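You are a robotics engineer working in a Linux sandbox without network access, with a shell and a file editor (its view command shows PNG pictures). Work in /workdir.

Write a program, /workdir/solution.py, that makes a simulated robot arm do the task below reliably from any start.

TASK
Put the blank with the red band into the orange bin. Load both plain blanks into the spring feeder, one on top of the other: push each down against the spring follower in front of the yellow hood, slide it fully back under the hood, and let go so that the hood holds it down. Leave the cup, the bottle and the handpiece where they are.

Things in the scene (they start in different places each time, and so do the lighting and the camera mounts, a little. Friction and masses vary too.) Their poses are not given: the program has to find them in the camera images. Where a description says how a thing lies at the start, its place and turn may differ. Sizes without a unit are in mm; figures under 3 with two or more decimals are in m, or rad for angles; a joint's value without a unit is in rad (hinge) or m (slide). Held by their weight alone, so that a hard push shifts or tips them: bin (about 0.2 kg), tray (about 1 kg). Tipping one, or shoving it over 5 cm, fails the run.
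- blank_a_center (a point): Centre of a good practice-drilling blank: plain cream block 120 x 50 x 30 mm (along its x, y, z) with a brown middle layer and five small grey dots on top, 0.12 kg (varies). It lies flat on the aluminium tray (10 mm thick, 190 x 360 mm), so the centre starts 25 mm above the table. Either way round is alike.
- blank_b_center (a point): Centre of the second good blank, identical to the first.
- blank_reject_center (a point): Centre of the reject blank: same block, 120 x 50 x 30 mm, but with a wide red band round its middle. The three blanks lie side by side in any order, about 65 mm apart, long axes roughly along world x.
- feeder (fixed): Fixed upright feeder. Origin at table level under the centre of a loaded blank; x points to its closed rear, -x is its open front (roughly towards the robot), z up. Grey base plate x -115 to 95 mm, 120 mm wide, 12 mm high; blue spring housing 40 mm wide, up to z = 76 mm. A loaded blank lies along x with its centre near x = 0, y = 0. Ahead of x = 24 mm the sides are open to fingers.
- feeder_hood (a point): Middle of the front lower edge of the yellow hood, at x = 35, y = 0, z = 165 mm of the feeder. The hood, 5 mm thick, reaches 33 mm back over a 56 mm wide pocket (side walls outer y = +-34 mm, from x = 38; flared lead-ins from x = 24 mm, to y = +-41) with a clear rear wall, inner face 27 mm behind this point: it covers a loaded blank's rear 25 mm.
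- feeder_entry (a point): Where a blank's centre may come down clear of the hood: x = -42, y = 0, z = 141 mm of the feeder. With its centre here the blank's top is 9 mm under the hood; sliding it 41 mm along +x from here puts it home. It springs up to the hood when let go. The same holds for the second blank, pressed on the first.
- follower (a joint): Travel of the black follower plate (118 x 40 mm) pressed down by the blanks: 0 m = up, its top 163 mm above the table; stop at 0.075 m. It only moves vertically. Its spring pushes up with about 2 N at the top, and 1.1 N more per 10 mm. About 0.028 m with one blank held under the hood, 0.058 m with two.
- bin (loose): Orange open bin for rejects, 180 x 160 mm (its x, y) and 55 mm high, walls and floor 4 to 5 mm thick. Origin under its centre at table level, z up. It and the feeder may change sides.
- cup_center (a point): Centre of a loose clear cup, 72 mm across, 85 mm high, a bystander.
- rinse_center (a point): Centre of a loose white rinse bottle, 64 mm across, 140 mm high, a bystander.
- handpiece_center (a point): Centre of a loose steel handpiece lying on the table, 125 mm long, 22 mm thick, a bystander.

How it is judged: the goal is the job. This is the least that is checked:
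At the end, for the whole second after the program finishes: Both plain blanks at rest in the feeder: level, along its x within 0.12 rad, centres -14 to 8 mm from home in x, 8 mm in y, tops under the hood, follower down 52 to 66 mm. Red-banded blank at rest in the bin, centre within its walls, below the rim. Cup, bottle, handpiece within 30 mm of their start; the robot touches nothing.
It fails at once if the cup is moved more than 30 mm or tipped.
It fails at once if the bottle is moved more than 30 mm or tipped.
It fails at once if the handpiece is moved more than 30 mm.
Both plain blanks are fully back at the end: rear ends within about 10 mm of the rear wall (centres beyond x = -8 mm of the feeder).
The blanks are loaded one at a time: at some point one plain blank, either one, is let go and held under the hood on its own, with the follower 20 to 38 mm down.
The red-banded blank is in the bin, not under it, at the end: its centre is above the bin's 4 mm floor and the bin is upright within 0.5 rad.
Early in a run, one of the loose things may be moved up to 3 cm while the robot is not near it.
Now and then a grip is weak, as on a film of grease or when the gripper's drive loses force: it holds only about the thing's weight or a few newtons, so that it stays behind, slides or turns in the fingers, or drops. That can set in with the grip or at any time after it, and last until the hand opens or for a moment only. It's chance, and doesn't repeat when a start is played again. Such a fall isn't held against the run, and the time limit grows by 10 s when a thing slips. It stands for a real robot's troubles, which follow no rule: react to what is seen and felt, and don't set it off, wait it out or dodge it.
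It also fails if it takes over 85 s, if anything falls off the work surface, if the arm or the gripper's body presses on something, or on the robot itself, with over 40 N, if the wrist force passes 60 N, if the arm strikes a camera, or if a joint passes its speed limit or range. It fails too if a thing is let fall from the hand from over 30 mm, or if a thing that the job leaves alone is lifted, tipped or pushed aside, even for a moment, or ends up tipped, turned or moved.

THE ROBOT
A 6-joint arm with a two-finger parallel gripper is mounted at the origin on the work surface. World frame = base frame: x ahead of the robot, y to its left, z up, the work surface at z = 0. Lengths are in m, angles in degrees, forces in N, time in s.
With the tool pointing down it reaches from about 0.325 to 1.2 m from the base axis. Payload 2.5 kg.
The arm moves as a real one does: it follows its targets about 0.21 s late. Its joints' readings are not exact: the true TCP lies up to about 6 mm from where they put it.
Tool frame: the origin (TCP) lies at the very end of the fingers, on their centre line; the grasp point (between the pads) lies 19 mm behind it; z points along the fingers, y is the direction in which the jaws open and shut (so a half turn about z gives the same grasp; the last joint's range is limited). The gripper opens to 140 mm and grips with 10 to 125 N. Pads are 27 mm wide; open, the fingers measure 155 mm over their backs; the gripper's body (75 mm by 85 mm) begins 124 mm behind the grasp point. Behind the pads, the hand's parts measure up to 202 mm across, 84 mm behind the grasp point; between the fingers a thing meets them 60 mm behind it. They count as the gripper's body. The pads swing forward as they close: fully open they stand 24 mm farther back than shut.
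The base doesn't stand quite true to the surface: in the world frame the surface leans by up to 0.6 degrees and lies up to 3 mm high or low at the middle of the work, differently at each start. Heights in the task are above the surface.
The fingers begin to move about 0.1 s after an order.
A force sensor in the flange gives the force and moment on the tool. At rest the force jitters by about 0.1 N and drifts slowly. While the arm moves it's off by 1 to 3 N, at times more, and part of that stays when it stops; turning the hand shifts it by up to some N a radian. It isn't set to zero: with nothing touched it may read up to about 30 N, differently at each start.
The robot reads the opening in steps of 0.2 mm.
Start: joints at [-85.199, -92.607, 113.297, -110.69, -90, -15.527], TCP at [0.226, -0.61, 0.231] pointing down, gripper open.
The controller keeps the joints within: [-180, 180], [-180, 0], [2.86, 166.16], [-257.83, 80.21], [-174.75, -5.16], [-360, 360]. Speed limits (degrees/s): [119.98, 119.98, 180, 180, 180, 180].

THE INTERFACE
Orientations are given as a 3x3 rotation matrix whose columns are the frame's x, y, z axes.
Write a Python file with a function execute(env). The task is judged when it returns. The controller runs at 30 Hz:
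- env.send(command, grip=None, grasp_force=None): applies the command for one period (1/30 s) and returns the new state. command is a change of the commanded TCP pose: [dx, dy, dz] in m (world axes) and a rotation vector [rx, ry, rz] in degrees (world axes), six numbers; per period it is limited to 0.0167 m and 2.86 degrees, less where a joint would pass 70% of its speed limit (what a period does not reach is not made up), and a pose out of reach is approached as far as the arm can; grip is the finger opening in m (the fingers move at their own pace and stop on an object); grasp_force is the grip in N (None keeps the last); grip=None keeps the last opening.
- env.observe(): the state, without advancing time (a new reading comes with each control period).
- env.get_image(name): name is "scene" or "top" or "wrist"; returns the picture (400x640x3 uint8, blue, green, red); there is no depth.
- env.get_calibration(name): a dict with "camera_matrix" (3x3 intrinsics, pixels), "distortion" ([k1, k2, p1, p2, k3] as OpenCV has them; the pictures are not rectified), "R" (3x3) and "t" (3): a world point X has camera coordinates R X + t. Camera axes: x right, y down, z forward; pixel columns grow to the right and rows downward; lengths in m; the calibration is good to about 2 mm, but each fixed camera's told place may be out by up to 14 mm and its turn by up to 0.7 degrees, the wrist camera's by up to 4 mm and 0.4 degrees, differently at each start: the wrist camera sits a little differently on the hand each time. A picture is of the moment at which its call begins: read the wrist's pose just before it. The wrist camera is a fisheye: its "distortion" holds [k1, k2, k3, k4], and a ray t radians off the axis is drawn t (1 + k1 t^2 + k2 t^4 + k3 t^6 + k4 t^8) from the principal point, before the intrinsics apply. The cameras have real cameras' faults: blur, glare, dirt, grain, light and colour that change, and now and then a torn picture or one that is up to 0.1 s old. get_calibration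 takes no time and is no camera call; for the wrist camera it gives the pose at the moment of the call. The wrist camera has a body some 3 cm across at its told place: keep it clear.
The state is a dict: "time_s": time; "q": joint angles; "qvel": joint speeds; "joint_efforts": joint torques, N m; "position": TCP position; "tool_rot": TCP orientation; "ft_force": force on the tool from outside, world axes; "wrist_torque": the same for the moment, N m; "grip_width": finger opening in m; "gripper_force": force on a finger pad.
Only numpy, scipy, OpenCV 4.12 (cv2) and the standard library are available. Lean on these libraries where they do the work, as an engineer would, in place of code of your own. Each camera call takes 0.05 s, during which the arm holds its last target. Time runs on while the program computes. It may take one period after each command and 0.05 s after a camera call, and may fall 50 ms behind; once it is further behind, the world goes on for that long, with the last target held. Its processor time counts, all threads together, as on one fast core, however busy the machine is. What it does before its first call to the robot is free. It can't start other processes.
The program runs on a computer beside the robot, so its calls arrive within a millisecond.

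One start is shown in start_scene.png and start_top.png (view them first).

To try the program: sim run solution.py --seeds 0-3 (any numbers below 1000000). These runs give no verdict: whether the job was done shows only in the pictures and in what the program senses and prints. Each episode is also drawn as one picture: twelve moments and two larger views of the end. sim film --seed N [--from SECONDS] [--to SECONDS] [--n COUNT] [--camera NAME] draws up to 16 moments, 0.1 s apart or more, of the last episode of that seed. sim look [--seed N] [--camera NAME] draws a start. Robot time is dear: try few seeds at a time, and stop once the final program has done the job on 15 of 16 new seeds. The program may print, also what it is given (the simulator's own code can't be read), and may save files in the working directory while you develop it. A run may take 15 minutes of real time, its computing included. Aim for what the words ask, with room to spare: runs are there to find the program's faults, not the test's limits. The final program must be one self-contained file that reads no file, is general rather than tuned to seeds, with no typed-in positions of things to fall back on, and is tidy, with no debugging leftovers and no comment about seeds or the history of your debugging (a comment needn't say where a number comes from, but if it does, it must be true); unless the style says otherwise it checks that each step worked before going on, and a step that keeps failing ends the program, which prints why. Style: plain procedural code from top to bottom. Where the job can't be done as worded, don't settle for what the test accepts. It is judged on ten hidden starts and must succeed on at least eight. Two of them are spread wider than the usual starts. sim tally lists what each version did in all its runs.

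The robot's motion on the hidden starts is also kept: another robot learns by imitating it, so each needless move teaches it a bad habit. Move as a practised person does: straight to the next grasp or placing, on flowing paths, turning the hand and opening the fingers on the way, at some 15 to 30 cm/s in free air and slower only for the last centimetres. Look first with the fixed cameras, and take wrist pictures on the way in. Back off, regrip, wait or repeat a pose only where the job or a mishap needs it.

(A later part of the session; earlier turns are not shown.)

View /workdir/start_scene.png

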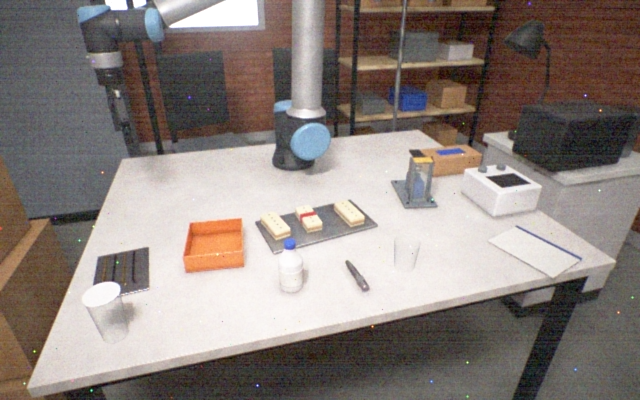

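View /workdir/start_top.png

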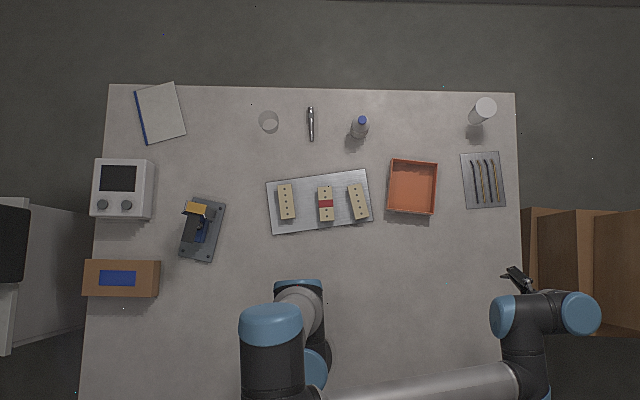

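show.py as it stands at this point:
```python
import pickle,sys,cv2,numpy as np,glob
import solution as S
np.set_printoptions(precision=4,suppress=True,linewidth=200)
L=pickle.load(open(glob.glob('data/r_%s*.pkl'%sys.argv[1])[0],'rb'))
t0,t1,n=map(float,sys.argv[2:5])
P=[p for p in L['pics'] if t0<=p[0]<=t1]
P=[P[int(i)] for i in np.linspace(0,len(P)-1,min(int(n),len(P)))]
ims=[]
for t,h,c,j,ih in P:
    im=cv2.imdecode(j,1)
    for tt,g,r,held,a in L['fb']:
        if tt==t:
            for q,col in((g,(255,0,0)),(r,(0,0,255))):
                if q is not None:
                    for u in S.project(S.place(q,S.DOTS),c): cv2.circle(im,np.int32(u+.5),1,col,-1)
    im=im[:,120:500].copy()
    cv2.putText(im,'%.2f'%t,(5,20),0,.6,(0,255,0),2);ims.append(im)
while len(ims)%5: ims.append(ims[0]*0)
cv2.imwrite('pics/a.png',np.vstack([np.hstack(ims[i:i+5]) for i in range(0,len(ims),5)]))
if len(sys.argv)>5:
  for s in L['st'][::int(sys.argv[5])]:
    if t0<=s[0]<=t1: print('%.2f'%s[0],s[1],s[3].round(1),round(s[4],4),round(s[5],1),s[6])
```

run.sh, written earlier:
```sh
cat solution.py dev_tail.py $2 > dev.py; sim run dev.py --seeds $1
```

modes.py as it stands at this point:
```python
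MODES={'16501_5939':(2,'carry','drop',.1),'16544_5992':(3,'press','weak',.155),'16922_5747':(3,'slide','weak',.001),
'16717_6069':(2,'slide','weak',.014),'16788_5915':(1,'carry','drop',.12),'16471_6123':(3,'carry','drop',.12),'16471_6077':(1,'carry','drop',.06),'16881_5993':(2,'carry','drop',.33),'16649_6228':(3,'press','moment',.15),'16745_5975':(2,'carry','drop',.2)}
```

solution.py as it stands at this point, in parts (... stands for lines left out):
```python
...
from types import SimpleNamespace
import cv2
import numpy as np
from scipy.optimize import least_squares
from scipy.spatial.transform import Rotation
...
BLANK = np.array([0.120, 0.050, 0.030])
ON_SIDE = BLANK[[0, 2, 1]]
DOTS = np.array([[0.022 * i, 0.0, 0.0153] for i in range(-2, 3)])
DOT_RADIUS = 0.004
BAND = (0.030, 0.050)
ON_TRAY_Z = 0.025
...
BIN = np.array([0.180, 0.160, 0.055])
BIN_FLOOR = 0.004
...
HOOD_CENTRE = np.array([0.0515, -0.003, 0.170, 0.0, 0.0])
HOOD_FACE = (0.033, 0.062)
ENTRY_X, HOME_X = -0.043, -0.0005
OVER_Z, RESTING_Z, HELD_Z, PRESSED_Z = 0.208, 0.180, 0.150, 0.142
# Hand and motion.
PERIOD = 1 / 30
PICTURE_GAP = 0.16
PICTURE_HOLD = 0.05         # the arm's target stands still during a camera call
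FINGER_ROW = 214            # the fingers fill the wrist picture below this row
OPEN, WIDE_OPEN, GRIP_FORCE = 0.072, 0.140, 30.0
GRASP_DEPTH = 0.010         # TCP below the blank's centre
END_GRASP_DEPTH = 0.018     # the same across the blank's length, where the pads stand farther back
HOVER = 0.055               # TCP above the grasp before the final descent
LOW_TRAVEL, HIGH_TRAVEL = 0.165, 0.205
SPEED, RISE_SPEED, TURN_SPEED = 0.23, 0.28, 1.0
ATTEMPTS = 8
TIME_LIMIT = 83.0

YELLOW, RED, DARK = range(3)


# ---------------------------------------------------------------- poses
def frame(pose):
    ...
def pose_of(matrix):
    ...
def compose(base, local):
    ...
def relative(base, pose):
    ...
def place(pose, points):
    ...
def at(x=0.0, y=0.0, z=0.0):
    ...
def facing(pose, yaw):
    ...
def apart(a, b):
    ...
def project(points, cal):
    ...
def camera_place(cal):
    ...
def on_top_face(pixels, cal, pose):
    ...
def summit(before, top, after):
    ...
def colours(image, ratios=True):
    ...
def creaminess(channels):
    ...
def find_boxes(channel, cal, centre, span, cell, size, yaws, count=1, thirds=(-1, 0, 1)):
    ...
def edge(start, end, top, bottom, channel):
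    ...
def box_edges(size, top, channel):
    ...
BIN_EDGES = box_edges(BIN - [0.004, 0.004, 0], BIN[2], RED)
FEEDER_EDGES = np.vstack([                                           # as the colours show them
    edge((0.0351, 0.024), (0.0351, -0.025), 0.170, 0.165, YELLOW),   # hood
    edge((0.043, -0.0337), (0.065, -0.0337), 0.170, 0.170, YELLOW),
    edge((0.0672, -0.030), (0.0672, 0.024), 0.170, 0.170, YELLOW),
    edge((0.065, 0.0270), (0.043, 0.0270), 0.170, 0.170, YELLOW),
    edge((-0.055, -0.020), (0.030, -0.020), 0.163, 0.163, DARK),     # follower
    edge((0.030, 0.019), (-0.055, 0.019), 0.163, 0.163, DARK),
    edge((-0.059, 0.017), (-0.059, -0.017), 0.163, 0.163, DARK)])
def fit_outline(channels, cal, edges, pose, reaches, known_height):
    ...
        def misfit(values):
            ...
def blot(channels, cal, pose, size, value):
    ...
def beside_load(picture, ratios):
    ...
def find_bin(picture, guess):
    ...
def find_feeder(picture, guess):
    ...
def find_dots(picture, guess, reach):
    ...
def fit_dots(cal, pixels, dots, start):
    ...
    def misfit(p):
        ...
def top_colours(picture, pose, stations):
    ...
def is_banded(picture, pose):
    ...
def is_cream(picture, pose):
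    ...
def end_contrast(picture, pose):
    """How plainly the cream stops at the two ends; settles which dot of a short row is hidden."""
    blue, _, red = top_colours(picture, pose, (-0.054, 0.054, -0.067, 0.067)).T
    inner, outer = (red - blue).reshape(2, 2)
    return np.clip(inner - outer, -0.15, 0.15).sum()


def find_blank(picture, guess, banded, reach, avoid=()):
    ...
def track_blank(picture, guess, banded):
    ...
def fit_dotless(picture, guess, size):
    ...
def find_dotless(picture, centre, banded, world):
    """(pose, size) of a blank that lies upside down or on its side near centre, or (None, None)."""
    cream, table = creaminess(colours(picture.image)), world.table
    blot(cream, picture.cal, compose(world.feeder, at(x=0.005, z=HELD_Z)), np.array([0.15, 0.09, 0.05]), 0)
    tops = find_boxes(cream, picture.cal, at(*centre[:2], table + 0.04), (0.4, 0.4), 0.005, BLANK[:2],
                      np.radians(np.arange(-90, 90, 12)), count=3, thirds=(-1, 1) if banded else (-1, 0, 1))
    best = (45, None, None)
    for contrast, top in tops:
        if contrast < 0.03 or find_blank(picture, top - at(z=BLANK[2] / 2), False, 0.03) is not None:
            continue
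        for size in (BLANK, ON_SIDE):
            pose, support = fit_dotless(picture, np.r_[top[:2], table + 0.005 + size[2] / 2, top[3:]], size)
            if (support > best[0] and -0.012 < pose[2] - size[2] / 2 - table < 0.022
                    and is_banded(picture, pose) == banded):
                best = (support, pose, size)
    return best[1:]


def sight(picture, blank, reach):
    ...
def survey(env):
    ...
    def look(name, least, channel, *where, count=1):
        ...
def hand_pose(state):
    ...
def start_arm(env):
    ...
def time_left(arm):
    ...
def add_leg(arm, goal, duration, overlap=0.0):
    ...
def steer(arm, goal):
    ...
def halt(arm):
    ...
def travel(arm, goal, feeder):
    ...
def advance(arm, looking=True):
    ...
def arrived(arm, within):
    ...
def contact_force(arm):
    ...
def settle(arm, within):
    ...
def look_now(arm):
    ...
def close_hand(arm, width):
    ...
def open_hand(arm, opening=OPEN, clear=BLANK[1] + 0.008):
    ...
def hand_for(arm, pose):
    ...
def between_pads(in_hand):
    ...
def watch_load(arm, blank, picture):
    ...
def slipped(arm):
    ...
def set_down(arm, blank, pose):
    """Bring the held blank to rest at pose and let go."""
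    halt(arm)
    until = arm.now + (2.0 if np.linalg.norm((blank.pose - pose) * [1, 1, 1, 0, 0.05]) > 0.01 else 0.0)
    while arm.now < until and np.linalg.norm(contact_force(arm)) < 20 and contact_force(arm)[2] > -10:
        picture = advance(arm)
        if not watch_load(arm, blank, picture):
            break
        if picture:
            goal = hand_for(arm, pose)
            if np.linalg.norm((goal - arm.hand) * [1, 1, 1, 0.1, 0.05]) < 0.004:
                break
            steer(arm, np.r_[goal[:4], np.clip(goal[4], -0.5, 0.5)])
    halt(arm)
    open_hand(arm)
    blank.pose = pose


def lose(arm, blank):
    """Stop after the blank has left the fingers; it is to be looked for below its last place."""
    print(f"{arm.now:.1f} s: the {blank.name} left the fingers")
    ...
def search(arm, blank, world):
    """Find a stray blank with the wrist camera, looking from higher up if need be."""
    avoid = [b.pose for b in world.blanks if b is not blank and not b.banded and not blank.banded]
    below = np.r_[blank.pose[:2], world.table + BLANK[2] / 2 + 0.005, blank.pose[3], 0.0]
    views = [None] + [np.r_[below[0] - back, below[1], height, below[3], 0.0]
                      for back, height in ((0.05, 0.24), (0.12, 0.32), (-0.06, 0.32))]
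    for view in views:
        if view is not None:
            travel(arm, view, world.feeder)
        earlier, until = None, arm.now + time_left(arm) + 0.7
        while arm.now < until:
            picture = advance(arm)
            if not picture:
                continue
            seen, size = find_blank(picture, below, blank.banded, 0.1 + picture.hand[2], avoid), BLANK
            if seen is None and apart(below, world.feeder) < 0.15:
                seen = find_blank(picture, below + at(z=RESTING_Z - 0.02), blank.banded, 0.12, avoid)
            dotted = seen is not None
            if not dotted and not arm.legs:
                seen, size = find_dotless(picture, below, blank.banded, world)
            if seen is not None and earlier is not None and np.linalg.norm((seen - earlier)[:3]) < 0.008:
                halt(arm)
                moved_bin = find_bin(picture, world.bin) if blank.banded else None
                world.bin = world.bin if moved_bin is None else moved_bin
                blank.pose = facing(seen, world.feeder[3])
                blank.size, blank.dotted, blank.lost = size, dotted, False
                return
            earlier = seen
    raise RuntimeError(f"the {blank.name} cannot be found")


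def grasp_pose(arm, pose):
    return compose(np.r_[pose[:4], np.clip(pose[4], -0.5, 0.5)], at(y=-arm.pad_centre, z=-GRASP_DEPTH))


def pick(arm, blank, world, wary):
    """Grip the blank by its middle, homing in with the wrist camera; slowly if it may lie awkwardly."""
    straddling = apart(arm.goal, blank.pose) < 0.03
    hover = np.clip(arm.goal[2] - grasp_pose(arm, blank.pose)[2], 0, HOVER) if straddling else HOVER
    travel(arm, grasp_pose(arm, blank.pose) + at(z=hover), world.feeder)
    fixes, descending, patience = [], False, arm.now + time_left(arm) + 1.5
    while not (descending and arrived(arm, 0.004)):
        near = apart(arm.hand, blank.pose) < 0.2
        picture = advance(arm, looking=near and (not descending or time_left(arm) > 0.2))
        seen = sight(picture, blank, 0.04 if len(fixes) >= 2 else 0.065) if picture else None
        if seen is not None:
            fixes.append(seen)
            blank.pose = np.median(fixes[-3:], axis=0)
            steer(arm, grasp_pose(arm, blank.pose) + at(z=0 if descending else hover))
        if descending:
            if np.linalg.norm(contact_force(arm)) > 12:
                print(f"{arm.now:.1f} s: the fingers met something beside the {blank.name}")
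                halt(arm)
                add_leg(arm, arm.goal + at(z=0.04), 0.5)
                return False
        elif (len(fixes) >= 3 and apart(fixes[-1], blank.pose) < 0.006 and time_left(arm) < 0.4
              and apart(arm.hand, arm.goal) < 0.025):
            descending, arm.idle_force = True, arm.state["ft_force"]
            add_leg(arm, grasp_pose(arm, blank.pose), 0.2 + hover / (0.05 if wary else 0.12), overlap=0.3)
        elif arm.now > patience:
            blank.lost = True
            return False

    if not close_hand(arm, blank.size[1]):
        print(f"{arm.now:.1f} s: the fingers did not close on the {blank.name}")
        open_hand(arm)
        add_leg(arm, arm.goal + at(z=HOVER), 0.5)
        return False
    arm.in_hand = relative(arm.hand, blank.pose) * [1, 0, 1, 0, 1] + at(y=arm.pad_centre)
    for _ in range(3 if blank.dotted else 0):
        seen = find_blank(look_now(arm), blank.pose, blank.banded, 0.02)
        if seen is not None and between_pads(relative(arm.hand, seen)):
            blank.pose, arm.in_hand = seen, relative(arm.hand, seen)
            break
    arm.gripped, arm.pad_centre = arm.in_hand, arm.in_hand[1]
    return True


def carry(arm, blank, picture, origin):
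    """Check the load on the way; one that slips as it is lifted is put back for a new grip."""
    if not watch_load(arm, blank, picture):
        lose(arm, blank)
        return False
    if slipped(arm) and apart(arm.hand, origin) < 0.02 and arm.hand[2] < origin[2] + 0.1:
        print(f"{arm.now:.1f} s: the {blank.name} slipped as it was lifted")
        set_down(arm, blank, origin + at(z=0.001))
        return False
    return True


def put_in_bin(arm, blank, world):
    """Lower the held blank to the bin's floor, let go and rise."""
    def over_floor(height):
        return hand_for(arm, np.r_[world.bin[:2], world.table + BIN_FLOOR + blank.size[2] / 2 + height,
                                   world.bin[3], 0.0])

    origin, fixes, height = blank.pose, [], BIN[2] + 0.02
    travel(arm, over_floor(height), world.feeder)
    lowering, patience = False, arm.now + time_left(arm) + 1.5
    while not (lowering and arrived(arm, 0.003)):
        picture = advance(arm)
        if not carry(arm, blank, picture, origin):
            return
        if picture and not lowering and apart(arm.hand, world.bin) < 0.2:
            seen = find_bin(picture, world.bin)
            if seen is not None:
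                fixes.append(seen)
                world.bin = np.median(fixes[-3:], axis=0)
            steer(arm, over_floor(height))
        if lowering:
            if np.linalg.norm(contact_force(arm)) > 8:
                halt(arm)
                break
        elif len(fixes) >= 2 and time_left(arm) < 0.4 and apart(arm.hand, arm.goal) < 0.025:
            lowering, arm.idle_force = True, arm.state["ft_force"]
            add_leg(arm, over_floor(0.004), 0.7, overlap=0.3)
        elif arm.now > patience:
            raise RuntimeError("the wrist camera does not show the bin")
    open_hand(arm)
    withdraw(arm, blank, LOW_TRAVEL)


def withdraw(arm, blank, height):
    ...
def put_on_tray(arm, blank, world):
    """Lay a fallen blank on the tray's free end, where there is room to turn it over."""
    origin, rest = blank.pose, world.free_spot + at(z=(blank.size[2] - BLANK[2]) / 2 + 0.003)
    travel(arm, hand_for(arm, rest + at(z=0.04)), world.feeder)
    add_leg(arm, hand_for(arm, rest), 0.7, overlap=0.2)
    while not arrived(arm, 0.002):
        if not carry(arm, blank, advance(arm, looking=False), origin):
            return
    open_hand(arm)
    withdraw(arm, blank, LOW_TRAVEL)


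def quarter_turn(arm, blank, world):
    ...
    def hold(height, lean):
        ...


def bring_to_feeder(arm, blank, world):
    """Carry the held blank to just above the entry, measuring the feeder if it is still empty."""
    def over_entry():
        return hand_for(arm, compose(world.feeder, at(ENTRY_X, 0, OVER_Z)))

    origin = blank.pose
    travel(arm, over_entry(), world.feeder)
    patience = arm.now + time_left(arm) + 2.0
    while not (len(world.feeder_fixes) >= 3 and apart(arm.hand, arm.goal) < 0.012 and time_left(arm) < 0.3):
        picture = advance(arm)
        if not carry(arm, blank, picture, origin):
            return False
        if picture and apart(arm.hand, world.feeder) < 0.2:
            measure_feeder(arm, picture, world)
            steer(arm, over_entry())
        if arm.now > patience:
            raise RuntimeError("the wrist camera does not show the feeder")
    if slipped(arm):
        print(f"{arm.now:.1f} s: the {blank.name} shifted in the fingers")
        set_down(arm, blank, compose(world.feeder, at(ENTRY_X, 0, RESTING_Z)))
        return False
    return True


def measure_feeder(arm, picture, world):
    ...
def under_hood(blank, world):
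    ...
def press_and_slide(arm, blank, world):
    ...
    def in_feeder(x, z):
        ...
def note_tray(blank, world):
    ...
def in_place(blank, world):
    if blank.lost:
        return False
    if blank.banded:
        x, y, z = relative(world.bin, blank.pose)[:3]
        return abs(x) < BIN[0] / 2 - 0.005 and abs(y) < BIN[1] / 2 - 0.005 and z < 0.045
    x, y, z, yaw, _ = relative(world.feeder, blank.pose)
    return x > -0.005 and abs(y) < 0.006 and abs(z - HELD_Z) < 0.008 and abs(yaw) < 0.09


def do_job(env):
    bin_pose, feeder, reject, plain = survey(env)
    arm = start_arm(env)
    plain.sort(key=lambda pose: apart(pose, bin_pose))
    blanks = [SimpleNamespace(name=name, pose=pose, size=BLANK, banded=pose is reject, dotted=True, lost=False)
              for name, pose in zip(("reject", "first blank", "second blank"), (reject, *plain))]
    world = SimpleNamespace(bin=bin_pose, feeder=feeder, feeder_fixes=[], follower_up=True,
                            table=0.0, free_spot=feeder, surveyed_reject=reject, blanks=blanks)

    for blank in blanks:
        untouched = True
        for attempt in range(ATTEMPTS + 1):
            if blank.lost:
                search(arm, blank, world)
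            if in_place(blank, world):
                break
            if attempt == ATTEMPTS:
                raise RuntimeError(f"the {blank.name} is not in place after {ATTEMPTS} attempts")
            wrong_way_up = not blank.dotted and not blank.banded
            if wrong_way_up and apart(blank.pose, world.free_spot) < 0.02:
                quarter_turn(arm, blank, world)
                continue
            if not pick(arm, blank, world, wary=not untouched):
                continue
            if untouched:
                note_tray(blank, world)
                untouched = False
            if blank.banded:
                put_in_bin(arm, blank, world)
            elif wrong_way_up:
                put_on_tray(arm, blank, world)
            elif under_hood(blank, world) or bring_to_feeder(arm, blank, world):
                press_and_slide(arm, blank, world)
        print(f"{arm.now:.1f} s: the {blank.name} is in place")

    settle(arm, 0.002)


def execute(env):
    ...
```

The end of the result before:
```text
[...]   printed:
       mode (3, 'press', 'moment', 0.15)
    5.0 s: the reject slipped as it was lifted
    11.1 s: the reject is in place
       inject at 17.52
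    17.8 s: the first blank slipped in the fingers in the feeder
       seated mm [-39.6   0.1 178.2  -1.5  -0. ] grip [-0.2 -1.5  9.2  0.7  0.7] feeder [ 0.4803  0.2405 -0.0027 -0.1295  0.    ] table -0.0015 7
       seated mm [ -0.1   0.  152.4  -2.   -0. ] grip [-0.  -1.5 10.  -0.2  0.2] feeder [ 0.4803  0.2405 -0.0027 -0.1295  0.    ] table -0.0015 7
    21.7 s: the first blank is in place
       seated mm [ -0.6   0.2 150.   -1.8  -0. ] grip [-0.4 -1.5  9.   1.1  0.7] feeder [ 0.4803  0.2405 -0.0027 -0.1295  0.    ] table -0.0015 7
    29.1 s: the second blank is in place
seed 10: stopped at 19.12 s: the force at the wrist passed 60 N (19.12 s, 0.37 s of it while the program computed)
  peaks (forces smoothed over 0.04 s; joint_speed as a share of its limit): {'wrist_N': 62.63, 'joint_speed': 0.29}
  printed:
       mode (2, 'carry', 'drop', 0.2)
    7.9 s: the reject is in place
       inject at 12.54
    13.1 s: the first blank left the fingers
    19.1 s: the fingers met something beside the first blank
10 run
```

```bash
cd /workdir; python3 show.py 16717 14.7 15.7 5 1; cp pics/a.png pics/c0.png; python3 show.py 16788_5915 7 14 5; cp pics/a.png pics/c1.png; python3 show.py 16471_6123 15.6 18 5 3; cp pics/a.png pics/c2.png; python3 show.py 16471_6077 6 8 5; cp pics/a.png pics/c3.png;  python3 show.py 16881 13.6 18 5; cp pics/a.png pics/c4.png; python3 show.py 16745 13.6 19.2 5; cp pics/a.png pics/c5.png; python3 -c "
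import cv2,numpy as np,glob,os
cv2.imwrite('pics/a.png',np.vstack([cv2.imread('pics/c%d.png'%i) for i in range(6)]))
ims=[cv2.imread(max(glob.glob('pics/film_*_%d.png'%s),key=os.path.getmtime))[675:] for s in (6,7,8,10)]
cv2.imwrite('pics/b.png',np.vstack(ims))"
```

View /workdir/pics/a.png

View /workdir/pics/b.png

```text
14.72 [ 0.4675  0.2898  0.1283  0.1277 -0.0011] [-12.5  -2.6   0.3] 0.0489 33.2 [0.0001 0.0003 0.0109 0.0011 0.0007]
14.75 [ 0.4692  0.29    0.1282  0.1277 -0.001 ] [-12.4  -3.3   0.5] 0.0489 33.2 [0.0001 0.0003 0.0109 0.0011 0.0007]
14.83 [ 0.4747  0.2907  0.1282  0.1276 -0.0011] [-12.4  -2.6   1.2] 0.0489 33.2 [0.0001 0.0003 0.0109 0.0011 0.0007]
14.87 [ 0.477   0.291   0.1282  0.1275 -0.0012] [-11.8  -2.6   0.5] 0.0489 33.2 [0.0001 0.0003 0.0109 0.0011 0.0007]
14.90 [ 0.4793  0.2913  0.1281  0.1275 -0.0012] [-12.2  -2.7   0.1] 0.0489 30.0 [0.0001 0.0003 0.0109 0.0011 0.0007]
14.93 [ 0.4818  0.2917  0.1281  0.1275 -0.0012] [-12.4  -3.    0.5] 0.0489 30.0 [0.0001 0.0003 0.0109 0.0011 0.0007]
15.02 [ 0.4883  0.2925  0.1281  0.1275 -0.0012] [-11.3  -3.3  -1.2] 0.0501 30.0 [0.0001 0.0003 0.0109 0.0011 0.0007]
15.05 [ 0.4907  0.2928  0.1281  0.1274 -0.0011] [-10.9  -3.4  -2. ] 0.0501 30.0 [0.0001 0.0003 0.0109 0.0011 0.0007]
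15.08 [ 0.4929  0.2931  0.128   0.1274 -0.001 ] [-12.2  -3.1  -4.7] 0.0501 30.0 [0.0001 0.0003 0.0109 0.0011 0.0007]
15.12 [ 0.4948  0.2933  0.1278  0.1275 -0.0006] [-12.2  -2.2  -4.3] 0.0501 30.0 [0.0001 0.0003 0.0109 0.0011 0.0007]
15.20 [ 0.4989  0.2938  0.1277  0.1274 -0.0003] [-12.1  -2.7  -4. ] 0.0501 1.1 None
15.23 [ 0.5001  0.294   0.1277  0.1274 -0.0002] [-11.4  -2.1  -4.6] 0.0501 1.1 None
15.27 [ 0.5006  0.294   0.1276  0.1274 -0.0002] [-11.5  -1.9  -5.1] 0.0501 1.1 None
15.30 [ 0.5004  0.294   0.1277  0.1274 -0.0004] [-9.1 -1.9 -5.2] 0.056 0.0 None
15.33 [ 0.4997  0.2939  0.1278  0.1274 -0.0005] [-9.5 -2.9 -4.7] 0.064 0.0 None
15.37 [ 0.4988  0.2938  0.1278  0.1274 -0.0006] [-10.   -2.8  -3.3] 0.0709 0.0 None
15.45 [ 0.4969  0.2936  0.1278  0.1275 -0.0005] [-10.4  -1.9  -3.4] 0.0719 0.0 None
15.48 [ 0.4963  0.2935  0.1279  0.1275 -0.0004] [-10.5  -2.6  -5. ] 0.0719 0.0 None
15.52 [ 0.4958  0.2934  0.1284  0.1274 -0.0002] [-10.3  -2.9  -5.7] 0.0719 0.0 None
15.55 [0.4954 0.2933 0.1296 0.1275 0.0001] [-10.   -3.2  -5.5] 0.0719 0.0 None
15.58 [0.4951 0.2933 0.1316 0.1274 0.0003] [-10.8  -2.3  -5.5] 0.0719 0.0 None
15.62 [0.4949 0.2933 0.1345 0.1274 0.0004] [-10.5  -2.3  -5.7] 0.0719 0.0 None
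15.65 [0.4948 0.2933 0.1382 0.1274 0.0004] [-10.1  -2.1  -5.4] 0.0719 0.0 None
15.68 [0.4948 0.2933 0.1427 0.1274 0.0004] [-10.6  -3.1  -5. ] 0.0719 0.0 None
15.62 [ 0.442  -0.0986  0.2051 -0.0112 -0.0005] [-12.1  14.1   2.4] 0.0446 0.0 None
15.78 [ 0.4483 -0.0861  0.2051 -0.0174 -0.0006] [-9.9 16.   2.3] 0.0719 0.0 None
15.93 [ 0.4491 -0.0802  0.2028 -0.0519 -0.0006] [-12.1  14.1   1.5] 0.0719 0.0 None
16.07 [ 0.4513 -0.0669  0.1972 -0.1355 -0.0005] [-11.5  15.9   3.2] 0.0719 0.0 None
16.18 [ 0.4549 -0.0521  0.1925 -0.2059 -0.0005] [-11.1  14.1   2.6] 0.0719 0.0 None
16.32 [ 0.4627 -0.0223  0.1837 -0.3371 -0.0004] [-10.7  14.7   2.1] 0.0719 0.0 None
16.48 [ 0.4709  0.0081  0.1677 -0.4681 -0.0006] [-9.1 17.3  2.5] 0.0719 0.0 None
16.62 [ 0.4765  0.0295  0.1427 -0.5575 -0.0006] [-7.8 16.3  1. ] 0.0719 0.0 None
16.73 [ 0.4779  0.0367  0.1245 -0.5854 -0.0002] [-9.  16.2  1.9] 0.0719 0.0 None
16.88 [ 0.4783  0.0405  0.0972 -0.6     0.0003] [-8.4 18.7  2.5] 0.0719 0.0 None
17.02 [ 0.478   0.0415  0.0769 -0.6038  0.0006] [-9.3 15.6  1. ] 0.0719 0.0 None
17.18 [ 0.478   0.0417  0.0649 -0.6052  0.0002] [-9.5 16.7  1.3] 0.0719 0.0 None
17.27 [ 0.478   0.0416  0.0587 -0.6061  0.0001] [-9.4 17.   2.3] 0.0719 0.0 None
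17.43 [ 0.478   0.0414  0.0492 -0.6079  0.    ] [-9.4 17.5  2.4] 0.0719 0.0 None
17.57 [ 0.4779  0.0412  0.0398 -0.6101  0.0001] [-8.9 16.5  1.1] 0.0719 0.0 None
17.73 [ 0.4795  0.0406  0.0327 -0.6115 -0.0029] [-24.7  16.3  61.1] 0.0719 29.5 None
```

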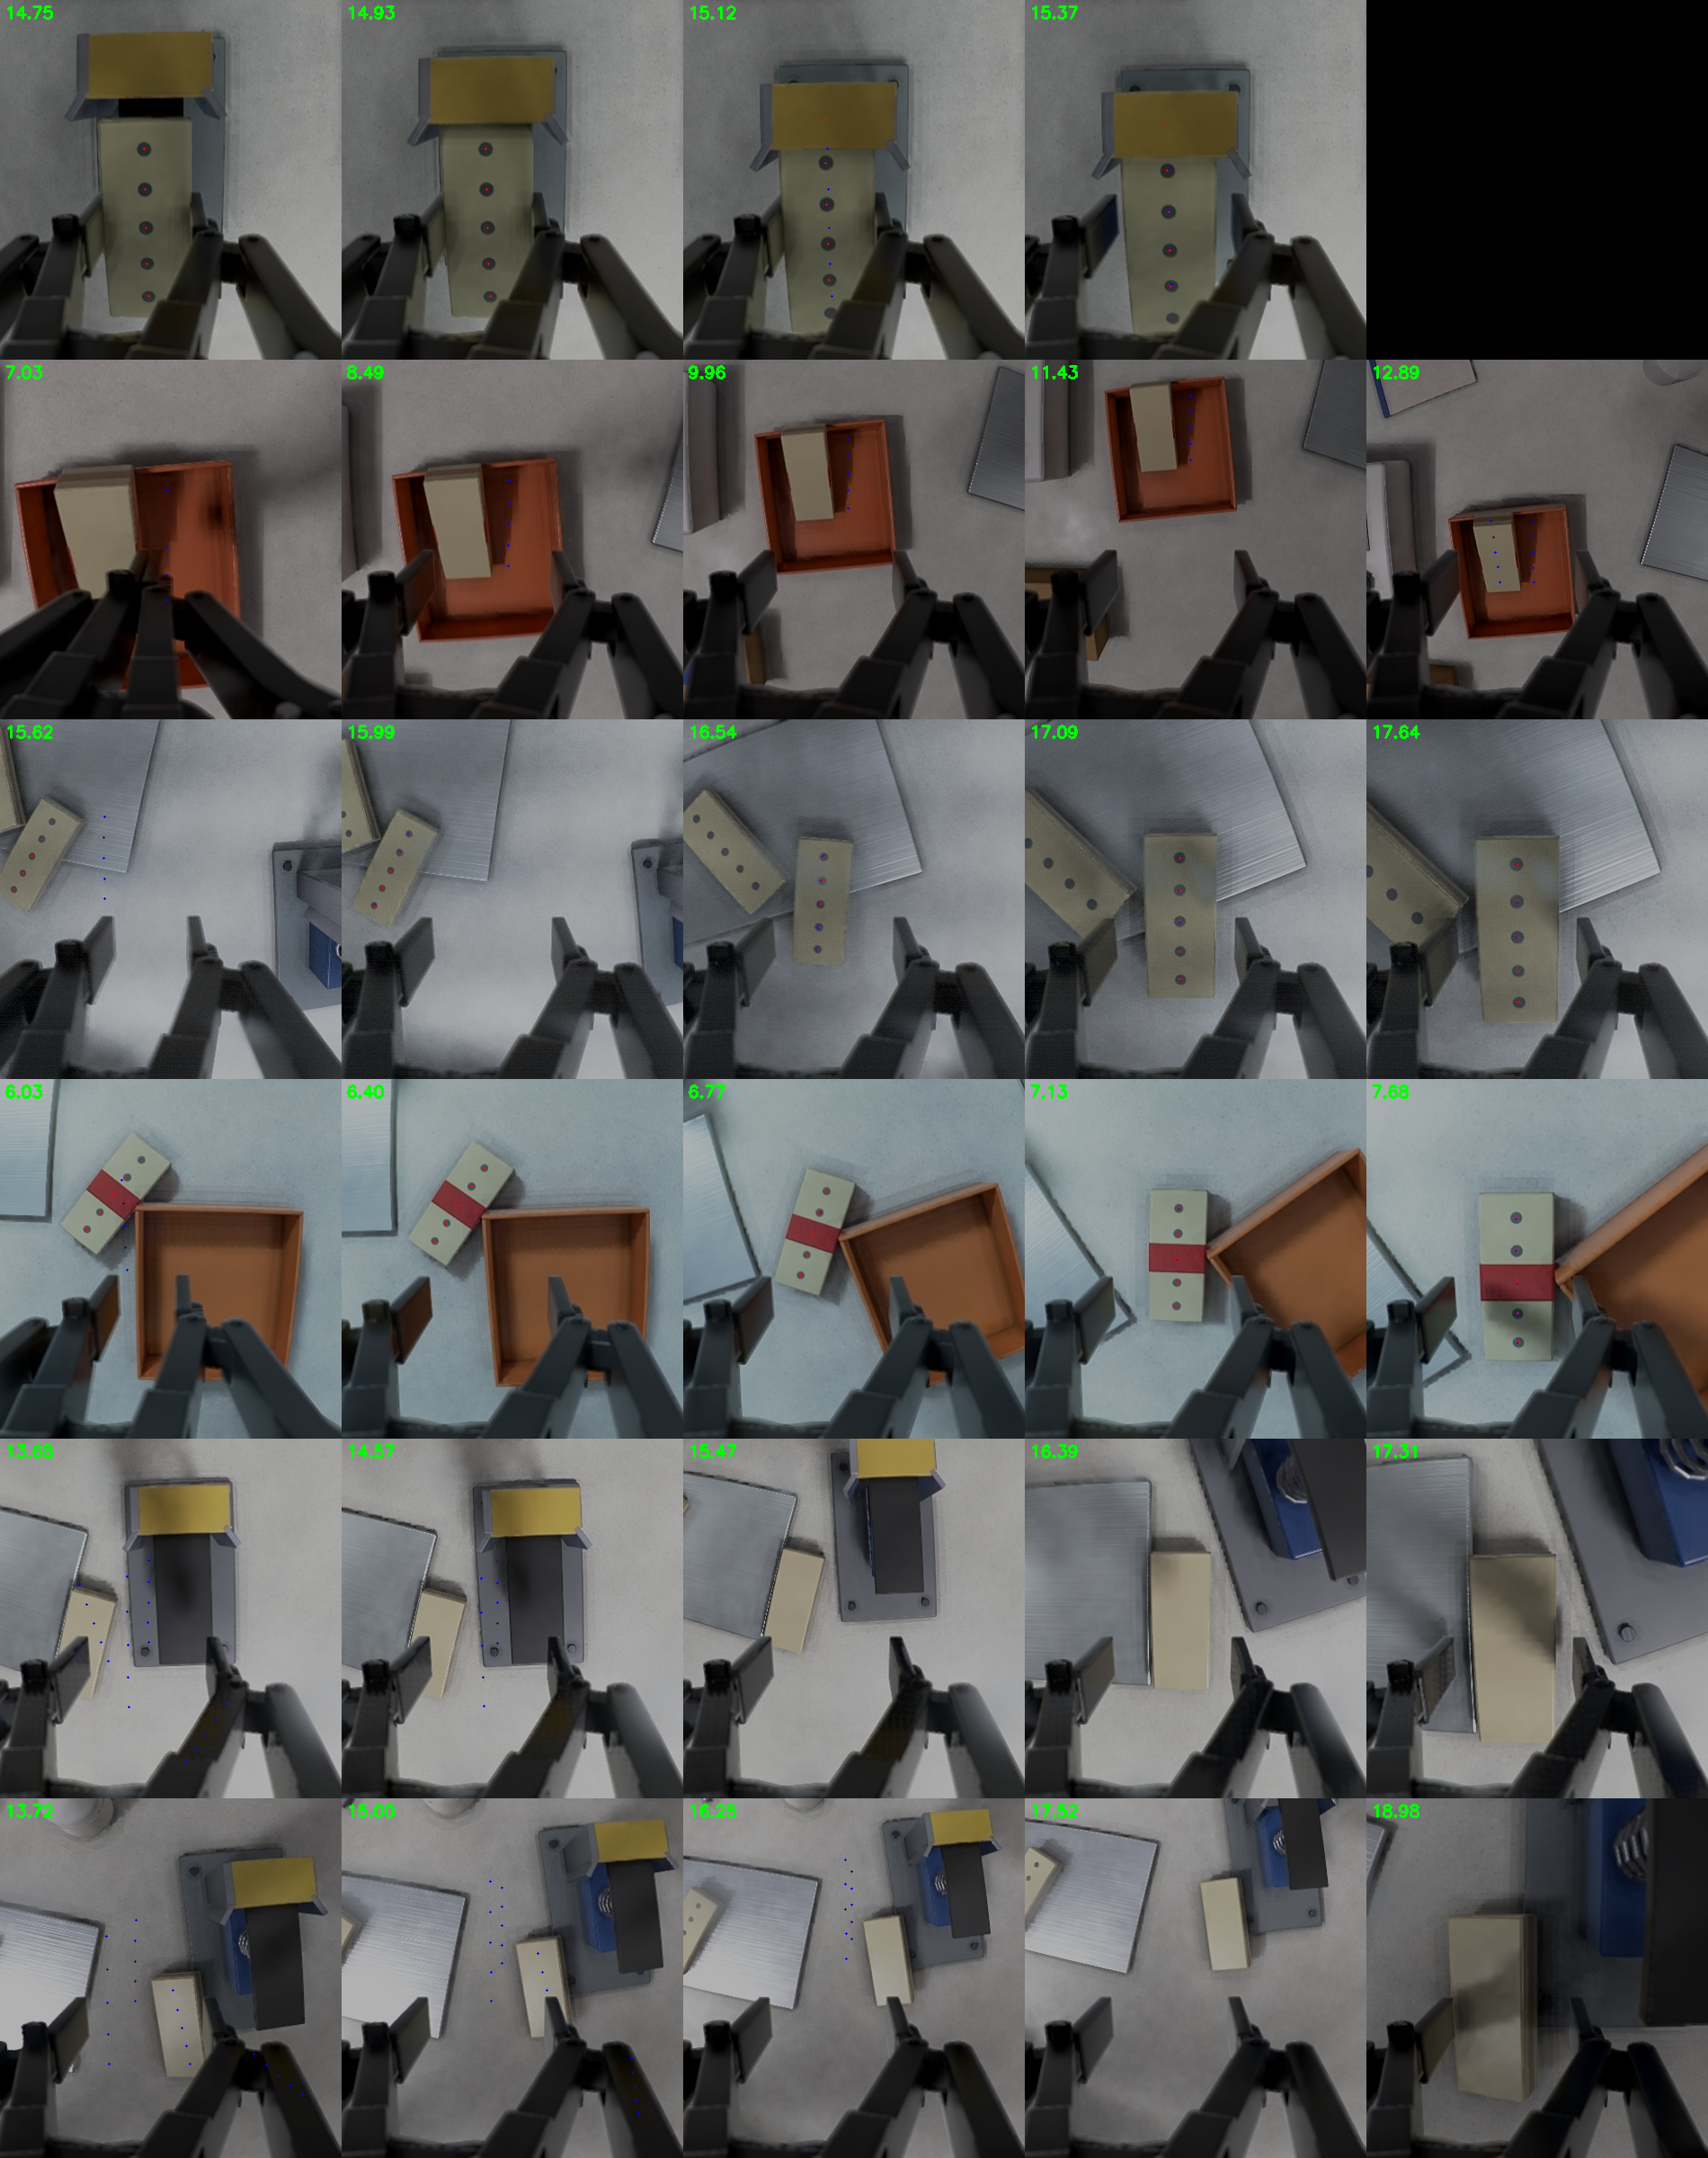

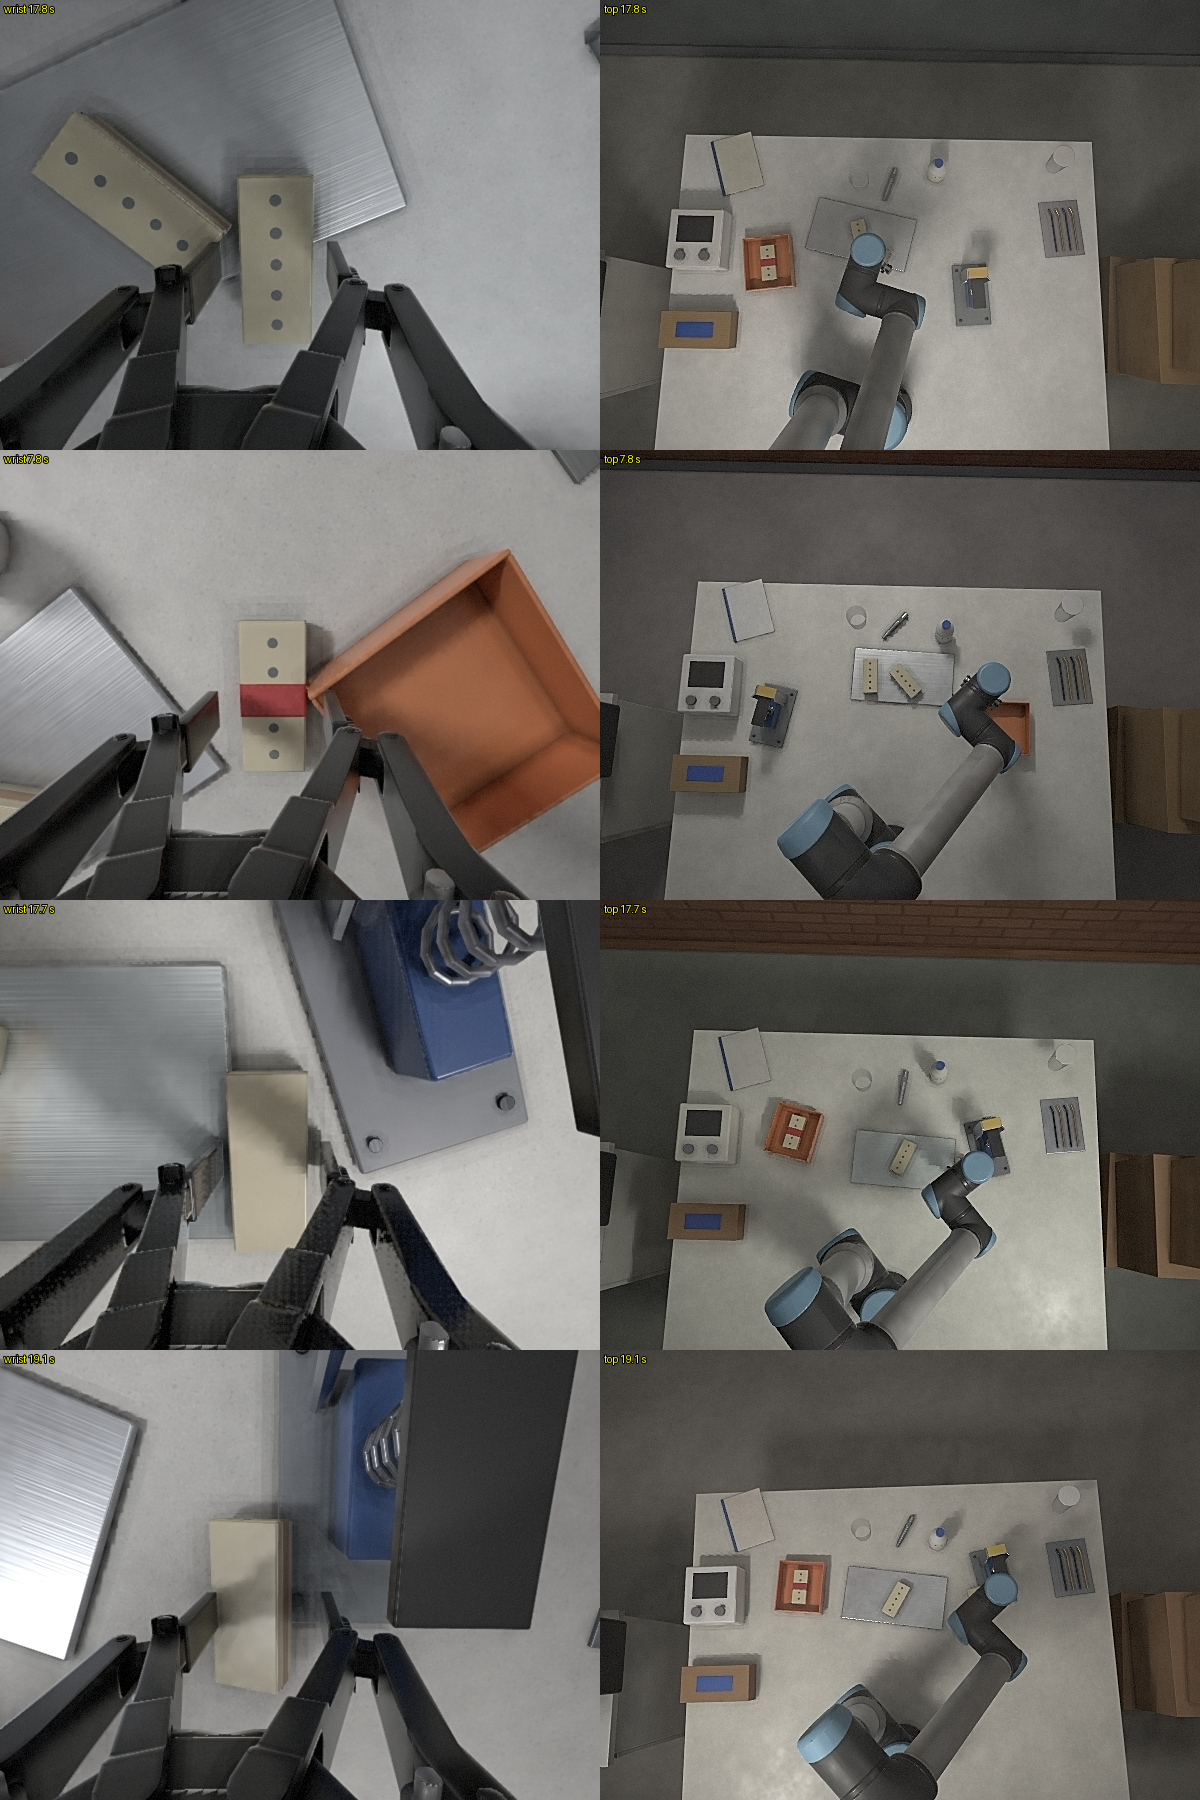

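```bash
cd /workdir; python3 - <<'E'
exec(open('ed.py').read())
rep("np.clip(inner - outer, -0.15, 0.15)","np.clip(inner - outer, 0, 0.15)")
rep("return x > -0.005 and abs(y)","return abs(x) < 0.005 and abs(y)")
rep("""            if (support > best[0] and -0.012 < pose[2] - size[2] / 2 - table < 0.022
                    and is_banded(picture, pose) == banded):
""","""            if support > best[0] and -0.012 < pose[2] - size[2] / 2 - table < 0.022:
""")
rep("END_GRASP_DEPTH = 0.018     # the same across","SHALLOW_DEPTH = 0.003       # the same for a fallen blank, which may lie against a ledge\nEND_GRASP_DEPTH = 0.018     # the same across")
rep("HOVER = 0.055 ","GRIP_PLACES = (0.0, -0.04, 0.04)    # along a fallen blank, tried in turn if a finger is blocked\nHOVER = 0.055 ")
between("def grasp_pose","    fixes, descending",'''def grasp_pose(arm, blank):
    along = GRIP_PLACES[blank.blocked % len(GRIP_PLACES)] if blank.fallen else 0.0
    depth = SHALLOW_DEPTH if blank.fallen else GRASP_DEPTH
    return compose(np.r_[blank.pose[:4], np.clip(blank.pose[4], -0.5, 0.5)], at(along, -arm.pad_centre, -depth))


def back_off(arm, blank, why):
    print(f"{arm.now:.1f} s: the fingers {why} the {blank.name}")
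    halt(arm)
    arm.grip = OPEN
    add_leg(arm, np.r_[arm.goal[:2], grasp_pose(arm, blank)[2] + HOVER, arm.goal[3:]], 0.4, overlap=np.inf)
    settle(arm, 0.005)
    blank.blocked += 1


def pick(arm, blank, world):
    """Grip the blank, homing in with the wrist camera and feeling the way down to a fallen one."""
    straddling = apart(arm.goal, blank.pose) < 0.03 and not blank.fallen
    hover = np.clip(arm.goal[2] - grasp_pose(arm, blank)[2], 0, HOVER) if straddling else HOVER
    travel(arm, grasp_pose(arm, blank) + at(z=hover), world.feeder)
''')
s=s.replace("grasp_pose(arm, blank.pose)","grasp_pose(arm, blank)")
rep("(0.05 if wary else 0.12)","(0.012 if blank.fallen else 0.12)")
rep("""            if np.linalg.norm(contact_force(arm)) > 12:
                print(f"{arm.now:.1f} s: the fingers met something beside the {blank.name}")
                halt(arm)
                add_leg(arm, arm.goal + at(z=0.04), 0.5)
""","""            if np.linalg.norm(contact_force(arm)) > (8 if blank.fallen else 12):
                back_off(arm, blank, "met something beside")
""")
rep("""        print(f"{arm.now:.1f} s: the fingers did not close on the {blank.name}")
        open_hand(arm)
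        add_leg(arm, arm.goal + at(z=HOVER), 0.5)
""","""        back_off(arm, blank, "did not close on")
""")
rep("    arm.gripped, arm.pad_centre = arm.in_hand, arm.in_hand[1]\n","    arm.gripped, arm.pad_centre, blank.taken_from = arm.in_hand, arm.in_hand[1], blank.pose\n")
rep("                blank.size, blank.dotted, blank.lost = size, dotted, False\n","""                blank.size, blank.dotted, blank.lost = size, dotted, False
                blank.fallen = seen[2] < 0.1 and apart(seen, blank.taken_from) > 0.015
""")
rep("room to turn it over.","room to turn or regrip it.")
rep("""            return
    open_hand(arm)
    withdraw(arm, blank, LOW_TRAVEL)


def quarter""","""            return
    open_hand(arm)
    blank.taken_from, blank.fallen = rest, False
    withdraw(arm, blank, LOW_TRAVEL)


def quarter""")
rep("pick(arm, blank, world, wary=not untouched)","pick(arm, blank, world)")
rep("            elif wrong_way_up:\n","            elif wrong_way_up or (blank.fallen and abs(arm.in_hand[0]) > 0.01):\n")
rep("            if wrong_way_up and apart(blank.pose, world.free_spot) < 0.02:","            if wrong_way_up and not blank.fallen and apart(blank.pose, world.free_spot) < 0.02:")
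rep("""SimpleNamespace(name=name, pose=pose, size=BLANK, banded=pose is reject, dotted=True, lost=False)
""","""SimpleNamespace(name=name, pose=pose, taken_from=pose, size=BLANK, banded=pose is reject,
                              dotted=True, lost=False, fallen=False, blocked=0)
""")
rep("    origin = blank.pose\n    travel(arm, over_entry()","    blank.fallen = False\n    travel(arm, over_entry()")
rep("def carry(arm, blank, picture, origin):","def carry(arm, blank, picture):")
rep("    if slipped(arm) and apart(arm.hand, origin)","    origin = blank.taken_from\n    if slipped(arm) and apart(arm.hand, origin)")
rep("carry(arm, blank, picture, origin)","carry(arm, blank, picture)",2)
rep("looking=False), origin)","looking=False))")
rep("origin, fixes, height = blank.pose, [], BIN","fixes, height = [], BIN")
rep("origin, rest = blank.pose, world.free_spot","rest = world.free_spot")
rep("ATTEMPTS = 8","ATTEMPTS = 10")
save()
E
sed -i "s/'16544_5992':(3,'press','weak',.155)/'16544_5992':(3,'carry','drop',.08)/" modes.py
sh run.sh 2,4,6,7,8,10 "modes.py inj.py" | grep -v 'drawn\|key'
```

```text
seed 2: stopped at 38.16 s: the force at the wrist passed 60 N (38.16 s, 0.07 s of it while the program computed)
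  peaks (forces smoothed over 0.04 s; joint_speed as a share of its limit): {'wrist_N': 60.9, 'joint_speed': 0.69}
  printed:
       mode (3, 'carry', 'drop', 0.08)
    7.9 s: the reject is in place
       seated mm [ -0.6  -0.4 149.3   3.6  -0. ] grip [ 0.2 -0.6  9.1 -0.1  0.7] feeder [ 0.5641 -0.3017 -0.0052 -0.0941  0.    ] table -0.0046 7
    16.1 s: the first blank is in place
       inject at 20.48
    21.0 s: the second blank left the fingers
seed 4: ran (27.36 s, 0.16 s of it while the program computed)
  peaks (forces smoothed over 0.04 s; joint_speed as a share of its limit): {'wrist_N': 12.22, 'joint_speed': 0.29}
  printed:
       mode (2, 'slide', 'weak', 0.014)
    7.6 s: the reject is in place
       inject at 14.83
    15.1 s: the first blank slipped in the fingers in the feeder
       seated mm [  6.   -0.  151.5   3.8  -0. ] grip [ 0.3  0.4  8.5 -2.3  0.7] feeder [ 0.5048  0.2949 -0.0034  0.1279  0.    ] table -0.0028 7
       seated mm [  0.5  -0.2 153.6  -0.4  -0. ] grip [ 0.1  0.3  9.  -3.3  0.3] feeder [ 0.5048  0.2949 -0.0034  0.1279  0.    ] table -0.0028 7
    17.9 s: the first blank is in place
       seated mm [  1.5  -0.4 155.6   0.1  -0. ] grip [ 0.2  0.4  8.6 -0.6  0.6] feeder [ 0.5048  0.2949 -0.0034  0.1279  0.    ] table -0.0028 7
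    25.2 s: the second blank is in place
seed 6: ran (51.34 s, 0.26 s of it while the program computed)
  peaks (forces smoothed over 0.04 s; joint_speed as a share of its limit): {'wrist_N': 14.8, 'joint_speed': 0.59}
  printed:
       mode (3, 'carry', 'drop', 0.12)
    8.3 s: the reject is in place
       seated mm [ -0.7  -0.6 150.5   4.4  -0. ] grip [ 0.5 -1.   8.7 -1.   0.8] feeder [ 0.3903 -0.2905  0.0034  0.0757  0.    ] table 0.004 8
    16.8 s: the first blank is in place
       inject at 21.62
    21.8 s: the second blank left the fingers
       seated mm [ -1.   -0.7 150.4   4.7  -0. ] grip [ 0.6 -1.   8.9 -1.7  0.7] feeder [ 0.3903 -0.2905  0.0034  0.0757  0.    ] table 0.004 8
    49.1 s: the second blank is in place
seed 7: ran (36.5 s, 0.23 s of it while the program computed)
  peaks (forces smoothed over 0.04 s; joint_speed as a share of its limit): {'wrist_N': 29.93, 'joint_speed': 0.48}
  printed:
       mode (1, 'carry', 'drop', 0.06)
       inject at 5.28
    5.5 s: the reject left the fingers
    9.2 s: the fingers met something beside the reject
    17.2 s: the reject is in place
       seated mm [  0.1  -0.1 151.2  -3.   -0. ] grip [-0.2  1.3  8.5  3.2  0.4] feeder [ 0.4605  0.4251  0.0022 -0.1979  0.    ] table -0.0006 9
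    26.2 s: the first blank is in place
       seated mm [ -0.5   0.2 151.2  -1.7  -0. ] grip [0.4 1.2 8.8 2.5 0.7] feeder [ 0.4605  0.4251  0.0022 -0.1979  0.    ] table -0.0006 9
    34.3 s: the second blank is in place
seed 8: ran (66.73 s, 0.31 s of it while the program computed)
  peaks (forces smoothed over 0.04 s; joint_speed as a share of its limit): {'wrist_N': 24.28, 'joint_speed': 0.64}
  printed:
       mode (2, 'carry', 'drop', 0.33)
    7.8 s: the reject is in place
       inject at 13.08
    13.6 s: the first blank slipped in the fingers in the feeder
       seated mm [-41.9   0.  180.   -0.   -0. ] grip [ 0.3  1.4  9.1 -1.2  0.7] feeder [ 0.5352 -0.3364 -0.0013  0.2434  0.    ] table -0.001 5
    50.2 s: the first blank slipped as it was lifted
       seated mm [ -0.6  -0.5 149.7   1.5  -0. ] grip [ 0.1  1.4  9.5 -1.8  0.8] feeder [ 0.5354 -0.3359 -0.0011  0.2443  0.    ] table -0.001 13
    56.8 s: the first blank is in place
       seated mm [ -0.7  -0.7 149.8   1.2  -0. ] grip [ 0.3  1.5  9.3 -2.3  0.7] feeder [ 0.5354 -0.3359 -0.0011  0.2443  0.    ] table -0.001 13
    64.4 s: the second blank is in place
seed 10: ran (38.49 s, 0.26 s of it while the program computed)
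  peaks (forces smoothed over 0.04 s; joint_speed as a share of its limit): {'wrist_N': 29.29, 'joint_speed': 0.34}
  printed:
       mode (2, 'carry', 'drop', 0.2)
    4.4 s: the reject slipped as it was lifted
       inject at 8.03
    8.6 s: the reject left the fingers
    12.1 s: the fingers met something beside the reject
    20.0 s: the reject is in place
       seated mm [ -0.4  -0.6 149.5  -0.6  -0. ] grip [0.2 2.8 8.5 2.2 0.7] feeder [ 0.5999 -0.3334 -0.0032  0.2152  0.    ] table -0.002 8
    28.2 s: the first blank is in place
       seated mm [ -0.8  -0.9 149.4   3.2  -0. ] grip [0.3 2.9 8.7 1.2 0.7] feeder [ 0.5999 -0.3334 -0.0032  0.2152  0.    ] table -0.002 8
    36.2 s: the second blank is in place
6 run
```

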